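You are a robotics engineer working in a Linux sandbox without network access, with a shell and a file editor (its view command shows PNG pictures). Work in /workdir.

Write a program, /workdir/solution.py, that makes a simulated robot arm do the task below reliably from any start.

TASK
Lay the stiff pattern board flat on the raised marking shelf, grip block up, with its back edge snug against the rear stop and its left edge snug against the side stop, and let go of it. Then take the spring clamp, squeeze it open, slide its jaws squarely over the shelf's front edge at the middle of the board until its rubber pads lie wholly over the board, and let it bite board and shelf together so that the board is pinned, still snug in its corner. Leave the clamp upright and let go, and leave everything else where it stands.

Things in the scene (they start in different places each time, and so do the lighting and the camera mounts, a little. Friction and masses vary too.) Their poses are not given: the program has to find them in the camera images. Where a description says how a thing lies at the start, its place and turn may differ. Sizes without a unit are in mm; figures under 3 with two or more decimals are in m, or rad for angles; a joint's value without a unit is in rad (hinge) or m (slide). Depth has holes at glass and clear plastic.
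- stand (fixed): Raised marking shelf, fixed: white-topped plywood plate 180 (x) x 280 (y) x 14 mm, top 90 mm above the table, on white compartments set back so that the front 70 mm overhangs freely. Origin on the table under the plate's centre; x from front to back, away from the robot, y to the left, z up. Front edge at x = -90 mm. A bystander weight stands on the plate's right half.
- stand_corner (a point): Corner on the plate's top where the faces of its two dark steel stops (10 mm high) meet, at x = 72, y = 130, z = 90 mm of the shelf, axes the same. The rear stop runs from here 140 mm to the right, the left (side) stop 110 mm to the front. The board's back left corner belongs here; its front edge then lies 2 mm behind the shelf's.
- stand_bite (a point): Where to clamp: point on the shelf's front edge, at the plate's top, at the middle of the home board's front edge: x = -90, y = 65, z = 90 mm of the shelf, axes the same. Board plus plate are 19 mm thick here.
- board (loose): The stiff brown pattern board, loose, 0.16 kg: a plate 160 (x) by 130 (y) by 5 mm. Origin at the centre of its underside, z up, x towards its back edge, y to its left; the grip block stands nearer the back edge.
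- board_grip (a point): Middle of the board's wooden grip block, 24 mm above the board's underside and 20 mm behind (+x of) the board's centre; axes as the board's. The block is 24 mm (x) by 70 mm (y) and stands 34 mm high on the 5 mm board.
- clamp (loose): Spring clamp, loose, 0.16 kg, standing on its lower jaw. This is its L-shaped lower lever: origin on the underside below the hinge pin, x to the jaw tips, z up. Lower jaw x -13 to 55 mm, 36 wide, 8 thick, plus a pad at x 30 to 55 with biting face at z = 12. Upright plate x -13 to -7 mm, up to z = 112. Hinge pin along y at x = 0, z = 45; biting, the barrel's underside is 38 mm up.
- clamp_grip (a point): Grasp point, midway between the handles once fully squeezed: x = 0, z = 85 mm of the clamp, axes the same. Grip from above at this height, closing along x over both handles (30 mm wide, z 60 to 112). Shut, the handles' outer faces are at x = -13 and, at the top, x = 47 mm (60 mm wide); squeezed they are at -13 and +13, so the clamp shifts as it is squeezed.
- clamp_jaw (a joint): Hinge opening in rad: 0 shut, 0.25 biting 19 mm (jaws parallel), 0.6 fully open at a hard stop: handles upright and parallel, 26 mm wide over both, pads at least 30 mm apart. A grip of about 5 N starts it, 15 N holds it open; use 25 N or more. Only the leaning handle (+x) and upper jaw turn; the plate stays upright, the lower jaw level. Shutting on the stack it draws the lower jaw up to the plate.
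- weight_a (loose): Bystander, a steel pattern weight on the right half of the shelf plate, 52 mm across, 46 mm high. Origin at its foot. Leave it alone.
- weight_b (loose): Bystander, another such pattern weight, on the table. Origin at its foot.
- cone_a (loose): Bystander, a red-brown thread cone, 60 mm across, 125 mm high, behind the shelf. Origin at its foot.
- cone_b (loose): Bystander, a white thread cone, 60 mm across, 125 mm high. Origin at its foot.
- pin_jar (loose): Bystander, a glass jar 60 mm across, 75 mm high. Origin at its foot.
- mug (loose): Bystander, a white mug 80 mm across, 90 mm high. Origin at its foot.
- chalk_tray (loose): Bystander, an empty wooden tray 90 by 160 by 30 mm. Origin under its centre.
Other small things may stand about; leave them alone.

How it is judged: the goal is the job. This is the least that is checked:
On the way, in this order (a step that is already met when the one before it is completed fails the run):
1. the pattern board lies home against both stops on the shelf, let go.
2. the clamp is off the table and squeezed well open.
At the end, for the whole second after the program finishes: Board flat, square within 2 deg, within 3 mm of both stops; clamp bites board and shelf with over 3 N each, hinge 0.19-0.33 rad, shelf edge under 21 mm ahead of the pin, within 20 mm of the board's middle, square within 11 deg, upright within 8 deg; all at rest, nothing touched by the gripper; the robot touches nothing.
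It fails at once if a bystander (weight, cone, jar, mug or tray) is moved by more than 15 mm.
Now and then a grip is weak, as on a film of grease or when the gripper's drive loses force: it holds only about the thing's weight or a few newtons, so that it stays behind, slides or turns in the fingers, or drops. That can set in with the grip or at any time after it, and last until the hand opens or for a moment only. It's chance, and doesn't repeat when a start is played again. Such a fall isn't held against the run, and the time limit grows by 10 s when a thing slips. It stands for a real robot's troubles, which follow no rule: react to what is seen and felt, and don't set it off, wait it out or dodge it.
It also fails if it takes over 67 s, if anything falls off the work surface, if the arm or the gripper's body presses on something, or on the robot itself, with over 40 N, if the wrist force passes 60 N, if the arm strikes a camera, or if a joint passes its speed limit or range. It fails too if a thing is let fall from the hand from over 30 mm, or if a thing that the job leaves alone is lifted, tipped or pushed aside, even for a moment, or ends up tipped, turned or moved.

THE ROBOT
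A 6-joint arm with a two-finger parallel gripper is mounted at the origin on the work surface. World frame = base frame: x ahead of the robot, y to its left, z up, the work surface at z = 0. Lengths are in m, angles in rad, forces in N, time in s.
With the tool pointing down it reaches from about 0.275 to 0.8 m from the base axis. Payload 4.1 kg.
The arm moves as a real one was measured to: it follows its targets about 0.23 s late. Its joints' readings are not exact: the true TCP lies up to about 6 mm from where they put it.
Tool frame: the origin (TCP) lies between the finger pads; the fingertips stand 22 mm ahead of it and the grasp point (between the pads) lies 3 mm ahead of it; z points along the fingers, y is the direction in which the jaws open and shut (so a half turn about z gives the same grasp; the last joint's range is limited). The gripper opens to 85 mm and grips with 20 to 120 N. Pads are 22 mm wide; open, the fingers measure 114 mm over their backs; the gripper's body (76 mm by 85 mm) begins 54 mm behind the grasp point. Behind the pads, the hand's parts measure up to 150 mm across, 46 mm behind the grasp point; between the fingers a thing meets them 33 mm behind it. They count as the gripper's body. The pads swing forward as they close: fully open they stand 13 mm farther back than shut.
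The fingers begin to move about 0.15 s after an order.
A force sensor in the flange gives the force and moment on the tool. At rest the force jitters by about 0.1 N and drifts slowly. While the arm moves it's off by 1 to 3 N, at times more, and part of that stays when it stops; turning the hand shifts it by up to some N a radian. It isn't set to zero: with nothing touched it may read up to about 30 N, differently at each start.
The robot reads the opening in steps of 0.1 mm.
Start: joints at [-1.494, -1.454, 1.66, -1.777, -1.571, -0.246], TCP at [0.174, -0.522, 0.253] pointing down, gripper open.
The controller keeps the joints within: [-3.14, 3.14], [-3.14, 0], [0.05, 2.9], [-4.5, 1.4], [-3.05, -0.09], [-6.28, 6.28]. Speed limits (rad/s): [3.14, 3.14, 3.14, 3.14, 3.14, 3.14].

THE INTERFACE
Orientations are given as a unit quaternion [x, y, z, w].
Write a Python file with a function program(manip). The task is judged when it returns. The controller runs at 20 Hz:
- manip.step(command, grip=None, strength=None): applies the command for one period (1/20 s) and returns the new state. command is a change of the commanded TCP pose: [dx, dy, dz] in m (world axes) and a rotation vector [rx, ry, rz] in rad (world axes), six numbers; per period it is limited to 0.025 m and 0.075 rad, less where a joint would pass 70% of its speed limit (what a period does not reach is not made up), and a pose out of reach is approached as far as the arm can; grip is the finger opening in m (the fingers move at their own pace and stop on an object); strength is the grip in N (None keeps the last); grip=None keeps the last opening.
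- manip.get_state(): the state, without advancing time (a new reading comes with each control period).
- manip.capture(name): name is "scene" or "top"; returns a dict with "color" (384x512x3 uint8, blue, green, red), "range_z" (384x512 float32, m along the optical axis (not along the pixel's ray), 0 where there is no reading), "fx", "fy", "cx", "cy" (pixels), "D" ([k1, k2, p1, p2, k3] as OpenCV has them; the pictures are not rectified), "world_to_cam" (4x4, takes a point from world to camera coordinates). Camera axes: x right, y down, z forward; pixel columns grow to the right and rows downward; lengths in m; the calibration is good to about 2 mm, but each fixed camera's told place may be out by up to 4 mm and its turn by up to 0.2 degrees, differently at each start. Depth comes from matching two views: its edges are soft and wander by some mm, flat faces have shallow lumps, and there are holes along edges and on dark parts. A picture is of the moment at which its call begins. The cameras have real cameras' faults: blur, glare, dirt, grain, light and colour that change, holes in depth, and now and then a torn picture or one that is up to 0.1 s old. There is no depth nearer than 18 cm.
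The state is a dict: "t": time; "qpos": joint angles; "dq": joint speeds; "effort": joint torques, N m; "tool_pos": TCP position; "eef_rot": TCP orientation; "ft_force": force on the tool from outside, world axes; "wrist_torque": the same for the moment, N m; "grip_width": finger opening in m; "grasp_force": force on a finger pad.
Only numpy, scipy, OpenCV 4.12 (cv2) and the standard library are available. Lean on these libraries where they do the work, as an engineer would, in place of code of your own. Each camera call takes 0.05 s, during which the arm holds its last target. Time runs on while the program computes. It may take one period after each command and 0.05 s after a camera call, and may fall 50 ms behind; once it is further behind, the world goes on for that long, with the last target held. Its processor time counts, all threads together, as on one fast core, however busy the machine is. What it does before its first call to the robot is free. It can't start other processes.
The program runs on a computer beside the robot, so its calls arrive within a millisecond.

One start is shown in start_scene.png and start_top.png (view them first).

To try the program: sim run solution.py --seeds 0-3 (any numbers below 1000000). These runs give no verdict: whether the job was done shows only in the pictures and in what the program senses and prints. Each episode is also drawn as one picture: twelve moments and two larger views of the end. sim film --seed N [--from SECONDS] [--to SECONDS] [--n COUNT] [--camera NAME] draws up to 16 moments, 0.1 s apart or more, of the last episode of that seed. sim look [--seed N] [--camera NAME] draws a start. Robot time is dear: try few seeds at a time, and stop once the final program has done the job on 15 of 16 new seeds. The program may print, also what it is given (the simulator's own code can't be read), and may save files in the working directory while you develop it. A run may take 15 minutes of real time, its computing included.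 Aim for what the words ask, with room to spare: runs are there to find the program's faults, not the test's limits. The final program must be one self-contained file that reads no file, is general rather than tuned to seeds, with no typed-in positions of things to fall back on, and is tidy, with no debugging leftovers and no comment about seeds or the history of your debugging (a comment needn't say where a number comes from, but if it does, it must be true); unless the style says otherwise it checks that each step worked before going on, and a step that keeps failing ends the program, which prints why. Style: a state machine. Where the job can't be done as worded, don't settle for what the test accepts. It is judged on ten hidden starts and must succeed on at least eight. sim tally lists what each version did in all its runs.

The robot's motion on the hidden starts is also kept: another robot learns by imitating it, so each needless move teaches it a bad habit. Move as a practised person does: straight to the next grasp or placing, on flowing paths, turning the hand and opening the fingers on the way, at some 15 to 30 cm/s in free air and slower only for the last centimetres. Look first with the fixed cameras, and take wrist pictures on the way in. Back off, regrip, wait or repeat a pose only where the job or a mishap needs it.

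View /workdir/start_scene.png

View /workdir/start_top.png

```bash
cd /workdir; ls -la; sim --help; sim run --help; sim film --help; sim look --help; nproc; python3 -V
```

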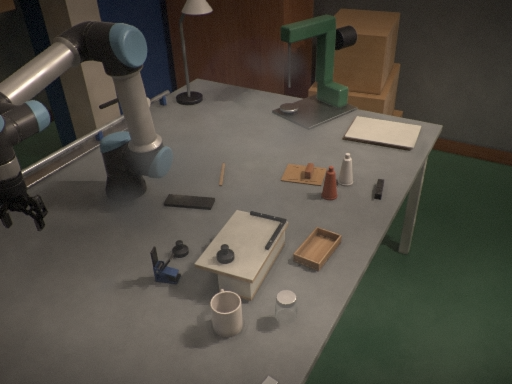

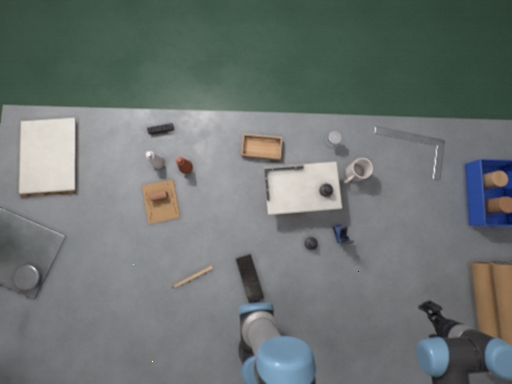

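```text
total 460
drwxr-xr-x  3 agent agent   4096 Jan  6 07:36 .
drwxr-xr-x 23 root  root    4096 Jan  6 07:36 ..
drwxr-xr-x  2 agent agent   4096 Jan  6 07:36 pics
-rw-r--r--  1 agent agent 250546 Jan  1  1970 start_scene.png
-rw-r--r--  1 agent agent 202637 Jan  1  1970 start_top.png
usage: sim [-h] {run,look,film,tally} ...

positional arguments:
  {run,look,film,tally}

options:
  -h, --help            show this help message and exit
usage: sim run [-h] [--seeds SEEDS] [--film] program

positional arguments:
  program

options:
  -h, --help     show this help message and exit
  --seeds SEEDS
  --film
usage: sim film [-h] [--seed SEED] [--from START] [--to STOP] [--n N]
                [--camera CAMERA]

options:
  -h, --help       show this help message and exit
  --seed SEED
  --from START
  --to STOP
  --n N
  --camera CAMERA
usage: sim look [-h] [--seed SEED] [--camera CAMERA]

options:
  -h, --help       show this help message and exit
  --seed SEED
  --camera CAMERA
4
Python 3.13.15
```

```bash
cd /workdir; mkdir -p data; cat > cap.py <<'E'
import pickle, time, os, numpy as np
def program(manip):
    s=manip.get_state()
    d={'state':s,'top':[],'scene':[]}
    for i in range(4):
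        for n in ('top','scene'):
            d[n].append(manip.capture(n))
    k=len([f for f in os.listdir('/workdir/data') if f.startswith('c')])
    pickle.dump(d,open('/workdir/data/c%d_%d.pkl'%(k,os.getpid()),'wb'))
    print(k,os.getpid(),s)
    for n in ('top','scene'):
        c=d[n][0]; print({k:v for k,v in c.items() if k not in('color','range_z')})
E
time sim run cap.py --seeds 0-7; ls data pics; python3 -c "import cv2,scipy,numpy;print(cv2.__version__,scipy.__version__,numpy.__version__)"; python3 -c "import matplotlib"
```

```text
seed 0: ran (1.7 s)
  peaks (forces smoothed over 0.04 s; joint_speed as a share of its limit): {'wrist_N': 0.02, 'joint_speed': 0.0}
  printed:
    3 882 {'t': 0.0, 'qpos': array([-1.494108, -1.4535  ,  1.660008, -1.777296, -1.5708  , -0.24612 ]), 'dq': array([ 0.00132136, -0.00061962, -0.00249211, -0.00092535, -0.00168193,
           -0.0005036 ]), 'effort': array([ 3.99872661e-02, -2.79262730e+01, -2.26417904e+01, -2.56185805e+00,
           -5.31128482e-03,  1.96958128e-02]), 'tool_pos': array([ 0.17447115, -0.52157191,  0.25330186]), 'eef_rot': array([ 8.11551317e-01, -5.84281148e-01, -4.08820989e-06, -1.99838113e-06]), 'ft_force': array([  4.36030903,   8.24925475, -13.80912812]), 'wrist_torque': array([ 0.27267047, -0.01561191,  0.07806608]), 'grasp_force': 0.0, 'grip_width': 0.08540999999999999}
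    {'fx': 313.44800000000004, 'fy': 313.03200000000004, 'cx': 255.484, 'cy': 190.44400000000002, 'D': array([-0.05131,  0.06301, -0.00028,  0.00131, -0.0217 ]), 'world_to_cam': array([[-0.0059069 , -0.99998077,  0.00188924,  0.02699248],
           [-0.9911138 ,  0.00560344, -0.13289861,  0.61974316],
           [ 0.13288546, -0.00265747, -0.99112784,  1.19077195],
           [ 0.        ,  0.        ,  0.        ,  1.        ]])}
    {'fx': 484.05333333333334, 'fy': 484.05333333333334, 'cx': 268.94, 'cy': 202.91333333333333, 'D': array([-0.0024,  0.    ,  0.    ,  0.    ,  0.    ]), 'world_to_cam': array([[ 8.82866582e-01,  4.69623140e-01,  8.39852683e-04,
            -5.51505016e-01],
           [ 2.86110415e-01, -5.36452530e-01, -7.93951833e-01,
            -9.24134414e-02],
           [-3.72407612e-01,  7.01193831e-01, -6.07980083e-01,
             1.83772014e+00],
           [ 0.00000000e+00,  0.00000000e+00,  0.00000000e+00,
             1.00000000e+00]])}
seed 1: ran (1.7 s)
  peaks (forces smoothed over 0.04 s; joint_speed as a share of its limit): {'wrist_N': 0.02, 'joint_speed': 0.0}
  printed:
    0 880 {'t': 0.0, 'qpos': array([-1.494096, -1.4535  ,  1.659996, -1.777308, -1.5708  , -0.246096]), 'dq': array([-2.59076297e-04,  4.94477553e-04, -2.15503009e-03, -6.92928155e-05,
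            2.71592507e-03,  1.49054772e-03]), 'effort': array([  0.05064627, -27.99072792, -22.61746285,  -2.55455845,
             0.04900461,   0.04580745]), 'tool_pos': array([ 0.17447794, -0.5215768 ,  0.25330886]), 'eef_rot': array([ 8.11547811e-01, -5.84286017e-01,  3.64879217e-06,  7.17438250e-06]), 'ft_force': array([ 1.19218699, -7.9578413 , -3.56339548]), 'wrist_torque': array([0.03033389, 0.00439282, 0.01910241]), 'grasp_force': 0.0, 'grip_width': 0.08540999999999999}
    {'fx': 313.44800000000004, 'fy': 313.03200000000004, 'cx': 255.484, 'cy': 190.44400000000002, 'D': array([-0.05131,  0.06301, -0.00028,  0.00131, -0.0217 ]), 'world_to_cam': array([[-0.02040819, -0.99979087, -0.00131466,  0.04684991],
           [-0.98990279,  0.0203908 , -0.14027358,  0.61542127],
           [ 0.14027105, -0.00156134, -0.99011191,  1.21140854],
           [ 0.        ,  0.        ,  0.        ,  1.        ]])}
    {'fx': 484.05333333333334, 'fy': 484.05333333333334, 'cx': 268.94, 'cy': 202.91333333333333, 'D': array([-0.0024,  0.    ,  0.    ,  0.    ,  0.    ]), 'world_to_cam': array([[ 0.88480402,  0.46593048,  0.00553587, -0.55328843],
           [ 0.27738677, -0.51713831, -0.80970646, -0.08611782],
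           [-0.37440411,  0.7179671 , -0.586809  ,  1.83391059],
           [ 0.        ,  0.        ,  0.        ,  1.        ]])}
seed 2: ran (1.7 s)
  peaks (forces smoothed over 0.04 s; joint_speed as a share of its limit): {'wrist_N': 0.02, 'joint_speed': 0.0}
  printed:
    2 883 {'t': 0.0, 'qpos': array([-1.494084, -1.4535  ,  1.660008, -1.777296, -1.570812, -0.246084]), 'dq': array([-0.00054408, -0.00093243,  0.00124993,  0.00085042,  0.00160853,
           -0.00218409]), 'effort': array([ 4.01638436e-02, -2.80340552e+01, -2.26437113e+01, -2.56283793e+00,
           -8.51220912e-04, -3.53719710e-02]), 'tool_pos': array([ 0.17448066, -0.52156796,  0.25330186]), 'eef_rot': array([ 8.11547811e-01, -5.84286017e-01, -8.67456844e-06,  1.87031556e-06]), 'ft_force': array([ -0.32718254,  -2.95548848, -11.87552627]), 'wrist_torque': array([ 0.06559184, -0.17815967,  0.04431252]), 'grasp_force': 0.0, 'grip_width': 0.08540999999999999}
    {'fx': 313.44800000000004, 'fy': 313.03200000000004, 'cx': 255.484, 'cy': 190.44400000000002, 'D': array([-0.05131,  0.06301, -0.00028,  0.00131, -0.0217 ]), 'world_to_cam': array([[ 0.01239681, -0.99957681,  0.02631573,  0.01405592],
           [-0.99069932, -0.01584462, -0.13514365,  0.62081575],
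           [ 0.13550342, -0.02439562, -0.99047649,  1.21853889],
           [ 0.        ,  0.        ,  0.        ,  1.        ]])}
    {'fx': 484.05333333333334, 'fy': 484.05333333333334, 'cx': 268.94, 'cy': 202.91333333333333, 'D': array([-0.0024,  0.    ,  0.    ,  0.    ,  0.    ]), 'world_to_cam': array([[ 0.88513267,  0.46477653, -0.02286796, -0.55487559],
           [ 0.26689551, -0.54731149, -0.79323195, -0.09423349],
           [-0.38119149,  0.69601215, -0.60849004,  1.83841549],
           [ 0.        ,  0.        ,  0.        ,  1.        ]])}
seed 3: ran (1.7 s)
  peaks (forces smoothed over 0.04 s; joint_speed as a share of its limit): {'wrist_N': 0.02, 'joint_speed': 0.0}
  printed:
    1 887 {'t': 0.0, 'qpos': array([-1.494096, -1.4535  ,  1.659996, -1.777296, -1.570788, -0.246096]), 'dq': array([-9.20455019e-04,  1.23349818e-03,  4.66986654e-05,  1.30535560e-03,
           -2.27778471e-04, -1.64738901e-03]), 'effort': array([-9.75563833e-04, -2.81068494e+01, -2.26547848e+01, -2.50769312e+00,
            2.23435431e-02, -7.01423306e-03]), 'tool_pos': array([ 0.17448072, -0.52157356,  0.25330766]), 'eef_rot': array([ 8.11547811e-01, -5.84286017e-01,  4.36661817e-06, -1.28048154e-06]), 'ft_force': array([3.92214694, 0.05386432, 0.50229133]), 'wrist_torque': array([-0.01305401, -0.04923864,  0.0393887 ]), 'grasp_force': 0.0, 'grip_width': 0.08540999999999999}
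    {'fx': 313.44800000000004, 'fy': 313.03200000000004, 'cx': 255.484, 'cy': 190.44400000000002, 'D': array([-0.05131,  0.06301, -0.00028,  0.00131, -0.0217 ]), 'world_to_cam': array([[ 0.02322732, -0.99969664, -0.00819241,  0.03726464],
           [-0.99386568, -0.02220399, -0.10834201,  0.60176596],
           [ 0.10812724,  0.01065865, -0.99407992,  1.23136171],
           [ 0.        ,  0.        ,  0.        ,  1.        ]])}
    {'fx': 484.05333333333334, 'fy': 484.05333333333334, 'cx': 268.94, 'cy': 202.91333333333333, 'D': array([-0.0024,  0.    ,  0.    ,  0.    ,  0.    ]), 'world_to_cam': array([[ 0.88116385,  0.47279209, -0.00423205, -0.55175219],
           [ 0.28399746, -0.53641266, -0.794737  , -0.10920225],
           [-0.37801549,  0.69909162, -0.6069392 ,  1.8492676 ],
           [ 0.        ,  0.        ,  0.        ,  1.        ]])}
seed 4: ran (1.7 s)
  peaks (forces smoothed over 0.04 s; joint_speed as a share of its limit): {'wrist_N': 0.02, 'joint_speed': 0.0}
  printed:
    5 2497 {'t': 0.0, 'qpos': array([-1.494096, -1.4535  ,  1.660008, -1.777296, -1.5708  , -0.246096]), 'dq': array([-7.12765765e-05,  6.32790617e-04, -8.53474903e-04, -9.94321482e-04,
           -8.31132114e-04,  4.00462333e-05]), 'effort': array([ 3.15917431e-02, -2.80721926e+01, -2.26550049e+01, -2.54334572e+00,
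           -4.48093471e-02, -2.68630291e-02]), 'tool_pos': array([ 0.17447741, -0.52156982,  0.25330186]), 'eef_rot': array([ 8.11547811e-01, -5.84286017e-01, -4.08824586e-06, -1.99830754e-06]), 'ft_force': array([-9.8403116 , -0.88636948, -2.94013499]), 'wrist_torque': array([-0.0452331 ,  0.26866805,  0.09013791]), 'grasp_force': 0.0, 'grip_width': 0.08540999999999999}
    {'fx': 313.44800000000004, 'fy': 313.03200000000004, 'cx': 255.484, 'cy': 190.44400000000002, 'D': array([-0.05131,  0.06301, -0.00028,  0.00131, -0.0217 ]), 'world_to_cam': array([[ 0.01452517, -0.99977778, -0.0152778 ,  0.03738889],
           [-0.98935838, -0.01215817, -0.14499027,  0.6246749 ],
           [ 0.1447723 ,  0.01722123, -0.98931512,  1.20954404],
           [ 0.        ,  0.        ,  0.        ,  1.        ]])}
    {'fx': 484.05333333333334, 'fy': 484.05333333333334, 'cx': 268.94, 'cy': 202.91333333333333, 'D': array([-0.0024,  0.    ,  0.    ,  0.    ,  0.    ]), 'world_to_cam': array([[ 0.87731674,  0.47976103, -0.0120287 , -0.54098255],
           [ 0.27743313, -0.52746221, -0.80300341, -0.06986221],
           [-0.39159443,  0.70115117, -0.59585303,  1.83643166],
           [ 0.        ,  0.        ,  0.        ,  1.        ]])}
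seed 5: ran (1.7 s)
  peaks (forces smoothed over 0.04 s; joint_speed as a share of its limit): {'wrist_N': 0.02, 'joint_speed': 0.0}
  printed:
    4 2498 {'t': 0.0, 'qpos': array([-1.494096, -1.4535  ,  1.660008, -1.777308, -1.5708  , -0.246108]), 'dq': array([ 0.00079953,  0.0025036 , -0.00131763, -0.00201401,  0.00092808,
           -0.00053953]), 'effort': array([ 3.64536810e-02, -2.81622798e+01, -2.27042373e+01, -2.52069069e+00,
           -5.80017544e-02,  2.29183624e-02]), 'tool_pos': array([ 0.17447764, -0.52157283,  0.25330306]), 'eef_rot': array([ 8.11551317e-01, -5.84281148e-01, -2.19742375e-07,  2.58803616e-06]), 'ft_force': array([ 1.83309604, -9.68290569, -1.91304784]), 'wrist_torque': array([-0.67067251, -0.07129111, -0.29488304]), 'grasp_force': 0.0, 'grip_width': 0.08540999999999999}
    {'fx': 313.44800000000004, 'fy': 313.03200000000004, 'cx': 255.484, 'cy': 190.44400000000002, 'D': array([-0.05131,  0.06301, -0.00028,  0.00131, -0.0217 ]), 'world_to_cam': array([[-0.01472455, -0.99976508,  0.01590526,  0.0344159 ],
           [-0.99174587,  0.01257645, -0.12760077,  0.60944294],
           [ 0.12737076, -0.01765284, -0.99169807,  1.20867878],
           [ 0.        ,  0.        ,  0.        ,  1.        ]])}
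    {'fx': 484.05333333333334, 'fy': 484.05333333333334, 'cx': 268.94, 'cy': 202.91333333333333, 'D': array([-0.0024,  0.    ,  0.    ,  0.    ,  0.    ]), 'world_to_cam': array([[ 0.88180049,  0.47134073,  0.01630345, -0.56248241],
           [ 0.29411589, -0.52256135, -0.80026588, -0.09887556],
           [-0.36867836,  0.71046995, -0.59942366,  1.8393652 ],
           [ 0.        ,  0.        ,  0.        ,  1.        ]])}
seed 6: ran (1.7 s)
  peaks (forces smoothed over 0.04 s; joint_speed as a share of its limit): {'wrist_N': 0.02, 'joint_speed': 0.0}
  printed:
    7 2503 {'t': 0.0, 'qpos': array([-1.494108, -1.4535  ,  1.659996, -1.777308, -1.570812, -0.246096]), 'dq': array([-1.05699366e-03,  2.06203597e-03, -3.50443121e-05, -1.17477489e-03,
           -5.08468459e-04,  2.10549001e-04]), 'effort': array([ 1.63073041e-02, -2.80773805e+01, -2.26469634e+01, -2.49728319e+00,
            4.61899931e-02,  2.20138337e-02]), 'tool_pos': array([ 0.17446868, -0.52157912,  0.25330886]), 'eef_rot': array([ 8.11544305e-01, -5.84290887e-01, -9.37619113e-07,  1.10428959e-05]), 'ft_force': array([-4.25190162, 11.01935617,  1.21580274]), 'wrist_torque': array([ 0.34151566,  0.15674109, -0.31329345]), 'grasp_force': 0.0, 'grip_width': 0.08540999999999999}
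    {'fx': 313.44800000000004, 'fy': 313.03200000000004, 'cx': 255.484, 'cy': 190.44400000000002, 'D': array([-0.05131,  0.06301, -0.00028,  0.00131, -0.0217 ]), 'world_to_cam': array([[ 9.66600915e-03, -9.99953280e-01, -7.94049791e-05,
             1.71020535e-02],
           [-9.93145452e-01, -9.59095115e-03, -1.16490883e-01,
             6.24385741e-01],
           [ 1.16484679e-01,  1.20486263e-03, -9.93191758e-01,
             1.21228785e+00],
           [ 0.00000000e+00,  0.00000000e+00,  0.00000000e+00,
             1.00000000e+00]])}
    {'fx': 484.05333333333334, 'fy': 484.05333333333334, 'cx': 268.94, 'cy': 202.91333333333333, 'D': array([-0.0024,  0.    ,  0.    ,  0.    ,  0.    ]), 'world_to_cam': array([[ 0.88431766,  0.46686579,  0.0043144 , -0.5568192 ],
           [ 0.28276989, -0.52821197, -0.80064555, -0.08318016],
           [-0.3715151 ,  0.70924498, -0.59912276,  1.8391531 ],
           [ 0.        ,  0.        ,  0.        ,  1.        ]])}
seed 7: ran (1.7 s)
  peaks (forces smoothed over 0.04 s; joint_speed as a share of its limit): {'wrist_N': 0.02, 'joint_speed': 0.0}
  printed:
    6 2506 {'t': 0.0, 'qpos': array([-1.494108, -1.4535  ,  1.659996, -1.77732 , -1.5708  , -0.246108]), 'dq': array([-7.32848075e-04,  1.77932420e-04, -8.26579334e-05,  2.31647232e-04,
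            2.11877226e-03, -1.82466727e-03]), 'effort': array([  0.03031543, -28.02196256, -22.68680346,  -2.45040719,
            -0.03851419,  -0.06832191]), 'tool_pos': array([ 0.17447192, -0.5215819 ,  0.25331006]), 'eef_rot': array([ 8.11547811e-01, -5.84286017e-01,  7.51717005e-06,  1.17608177e-05]), 'ft_force': array([ 2.3240925 , -7.73124683,  0.84047901]), 'wrist_torque': array([-0.17175435, -0.06702614, -0.08421837]), 'grasp_force': 0.0, 'grip_width': 0.08540999999999999}
    {'fx': 313.44800000000004, 'fy': 313.03200000000004, 'cx': 255.484, 'cy': 190.44400000000002, 'D': array([-0.05131,  0.06301, -0.00028,  0.00131, -0.0217 ]), 'world_to_cam': array([[ 0.02781008, -0.99953565, -0.01245336,  0.03193101],
           [-0.98920536, -0.02572531, -0.14426008,  0.61874871],
           [ 0.14387272,  0.01633082, -0.98946144,  1.19095279],
           [ 0.        ,  0.        ,  0.        ,  1.        ]])}
    {'fx': 484.05333333333334, 'fy': 484.05333333333334, 'cx': 268.94, 'cy': 202.91333333333333, 'D': array([-0.0024,  0.    ,  0.    ,  0.    ,  0.    ]), 'world_to_cam': array([[ 0.89682478,  0.44172372, -0.02419652, -0.55911364],
           [ 0.24566459, -0.54276376, -0.80315404, -0.078113  ],
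           [-0.36790518,  0.71434421, -0.59527987,  1.8210456 ],
           [ 0.        ,  0.        ,  0.        ,  1.        ]])}
8 run
data:
c0_880.pkl
c1_887.pkl
c2_883.pkl
c3_882.pkl
c4_2498.pkl
c5_2497.pkl
c6_2506.pkl
c7_2503.pkl

pics:
4.12.0 1.16.1 2.3.5

real	0m22.162s
user	0m0.030s
sys	0m0.008s
Traceback (most recent call last):
  File "<string>", line 1, in <module>
    import matplotlib
ModuleNotFoundError: No module named 'matplotlib'
```

```bash
cd /workdir/data; mv c3_882.pkl s0.pkl; mv c0_880.pkl s1.pkl; mv c2_883.pkl s2.pkl; mv c1_887.pkl s3.pkl; mv c5_2497.pkl s4.pkl; mv c4_2498.pkl s5.pkl; mv c7_2503.pkl s6.pkl; mv c6_2506.pkl s7.pkl; cd ..; cat > v.py <<'E'
import pickle,numpy as np,cv2
D=[pickle.load(open(f'data/s{i}.pkl','rb')) for i in range(8)]
for n,(x0,x1,y0,y1) in (('top',(100,420,80,320)),('scene',(100,420,120,360))):
    ims=[cv2.resize(d[n][0]['color'][y0:y1,x0:x1],None,fx=2,fy=2,interpolation=cv2.INTER_CUBIC) for d in D]
    cv2.imwrite(f'pics/{n}.png',np.vstack([np.hstack(ims[i:i+2]) for i in (0,2,4,6)]))
E
python3 v.py; sim look --seed 0; ls pics
```

View /workdir/pics/top.png

View /workdir/pics/scene.png

```text
picture: /workdir/pics/look_1.png
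look_1.png
scene.png
top.png
```

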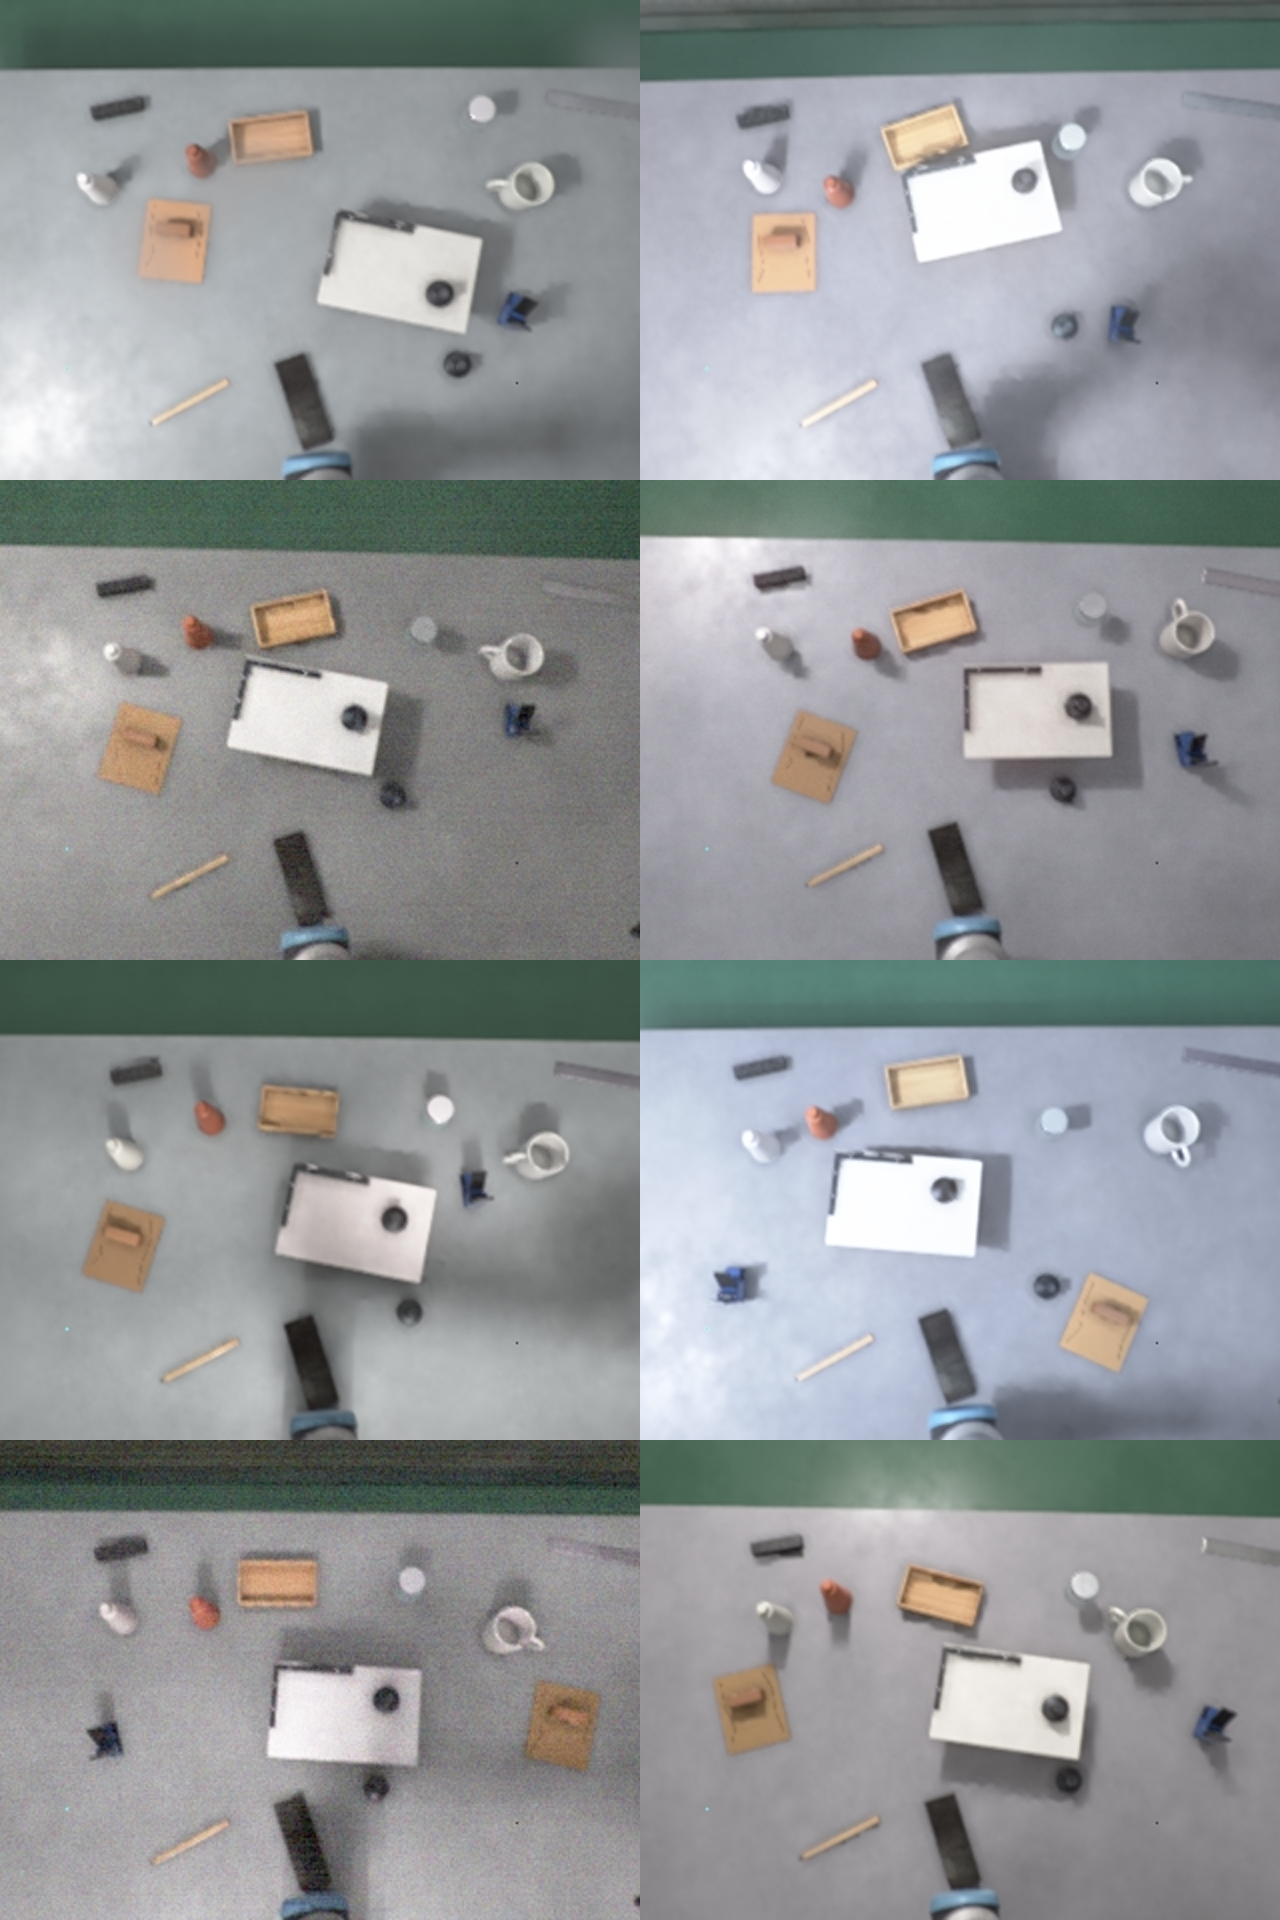

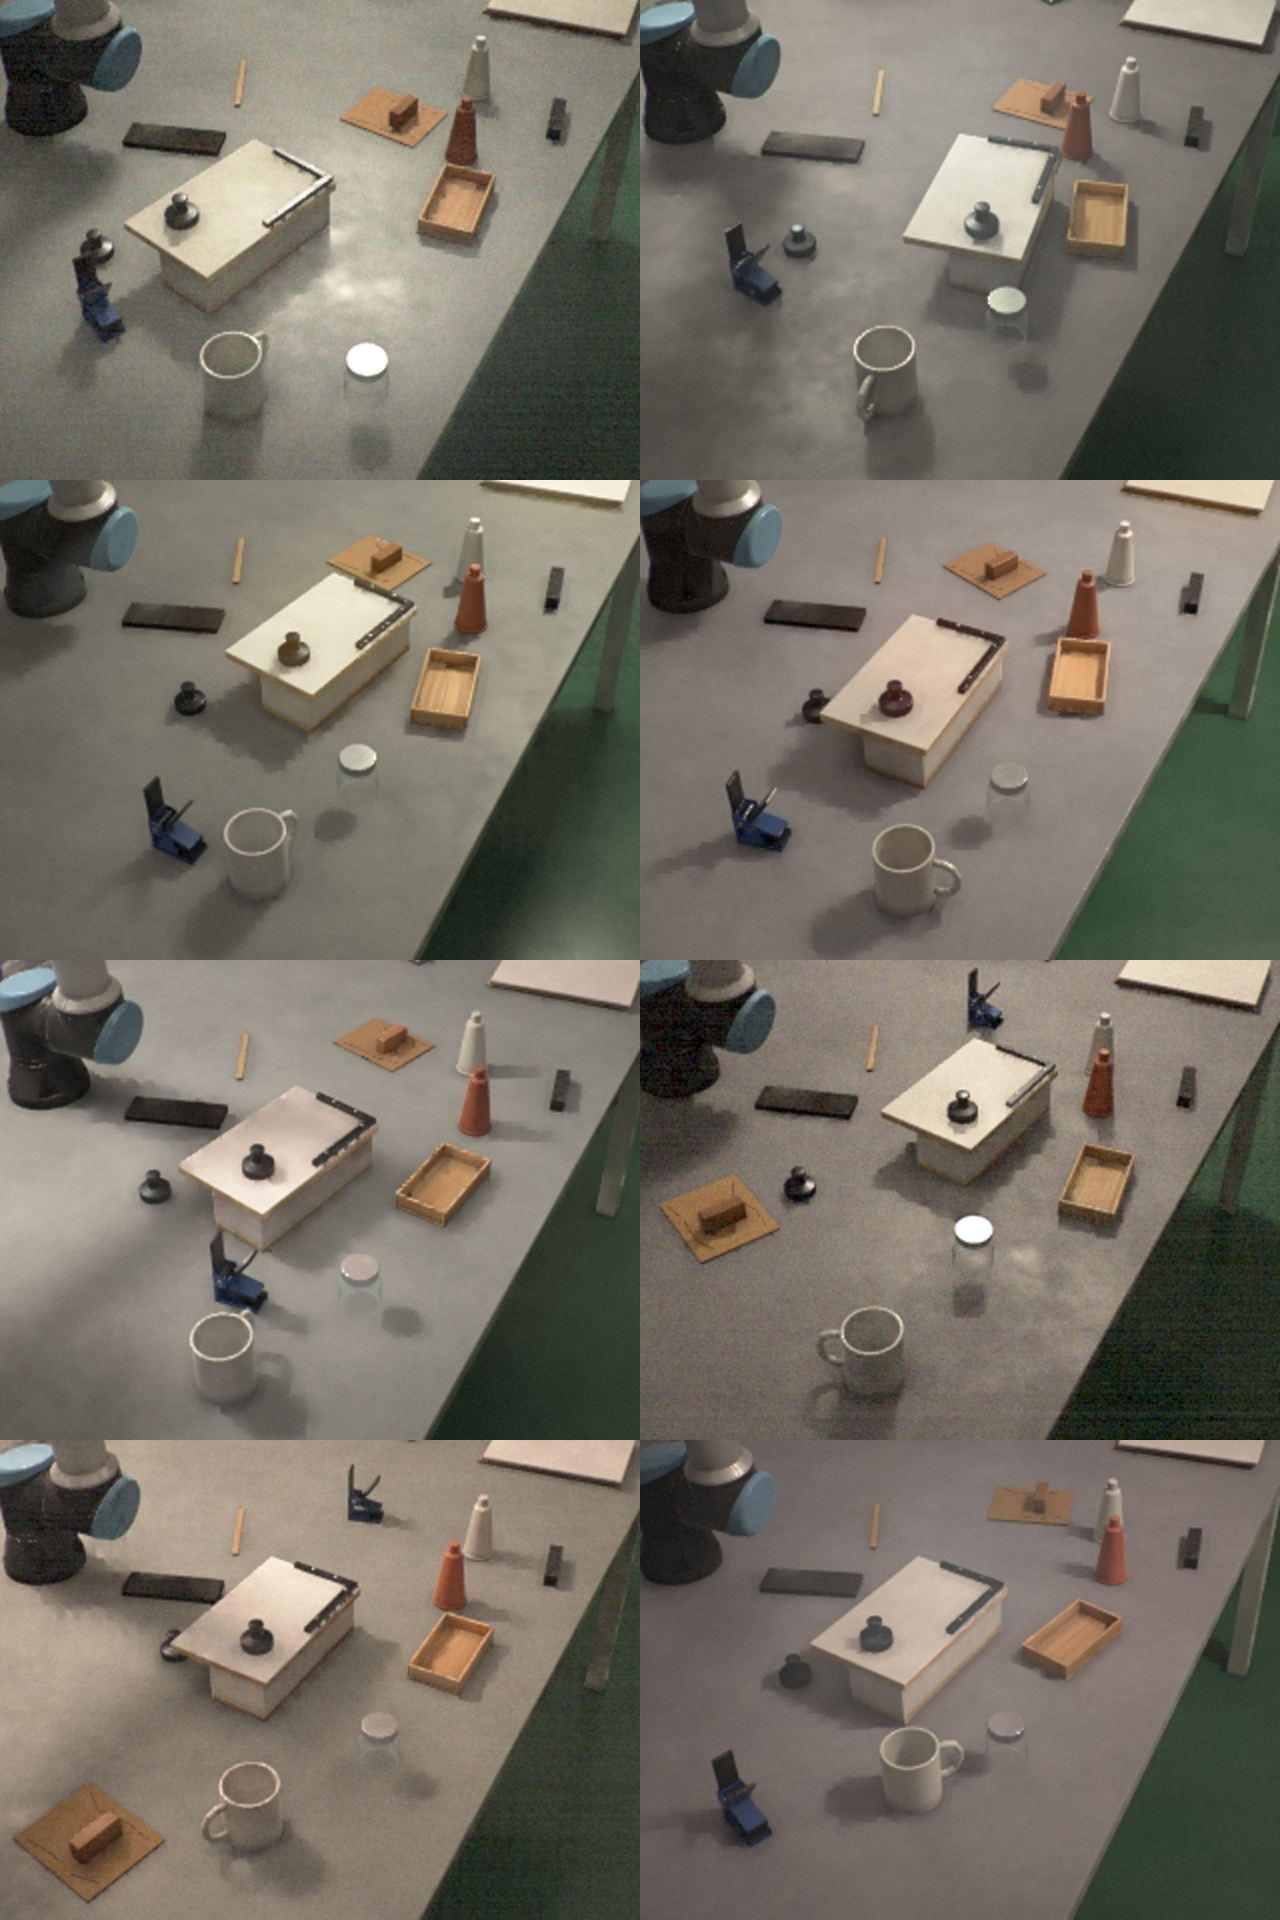

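```bash
cd /workdir; cat > u.py <<'E'
import pickle,numpy as np,cv2
def load(i): return pickle.load(open(f'data/s{i}.pkl','rb'))
def cloud(c):
    K=np.array([[c['fx'],0,c['cx']],[0,c['fy'],c['cy']],[0,0,1]])
    u,v=np.meshgrid(np.arange(512.),np.arange(384.))
    r=cv2.undistortPoints(np.stack([u,v],-1).reshape(-1,1,2),K,c['D']).reshape(384,512,2)
    z=c['range_z']; P=np.dstack([r*z[...,None],z]); T=np.linalg.inv(c['world_to_cam'])
    W=P@T[:3,:3].T+T[:3,3]; W[z==0]=np.nan; return W
E
cat > v2.py <<'E'
from u import *
rows=[];cl=[]
for i in range(8):
    d=load(i); r=[];q=[]
    for n in ('top','scene'):
        c=d[n][0]; W=cloud(c); h=W[...,2]
        im=cv2.applyColorMap(np.clip((np.nan_to_num(h)+.02)/.15*255,0,255).astype(np.uint8),cv2.COLORMAP_TURBO); im[np.isnan(h)]=0
        r.append(im)
        col=np.mean([x['color'] for x in d[n]],0)
        b=cv2.GaussianBlur(col[...,0]/(col[...,2]+10),(0,0),2); b[~((W[...,0]>.3)&(W[...,0]<.8)&(abs(W[...,1])<.5))]=0
        v,u=np.unravel_index(b.argmax(),b.shape); v-=5*(n=='scene')
        s=20 if n=='top' else 30
        for a in (np.clip((col/255)**.6*255,0,255).astype(np.uint8),im):
            q.append(cv2.resize(a[v-s:v+s,u-s:u+s],(240,240),interpolation=cv2.INTER_CUBIC if a is not im else 0))
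    rows.append(np.hstack(r)); cl.append(np.hstack(q))
cv2.imwrite('pics/d.png',cv2.resize(np.vstack(rows[:3]),None,fx=1.5,fy=1.5,interpolation=0))
cv2.imwrite('pics/cl.png',np.vstack([np.hstack(cl[i:i+2]) for i in (0,2,4,6)]))
E
python3 v2.py
```

View /workdir/pics/d.png

View /workdir/pics/cl.png

View /workdir/pics/look_1.png

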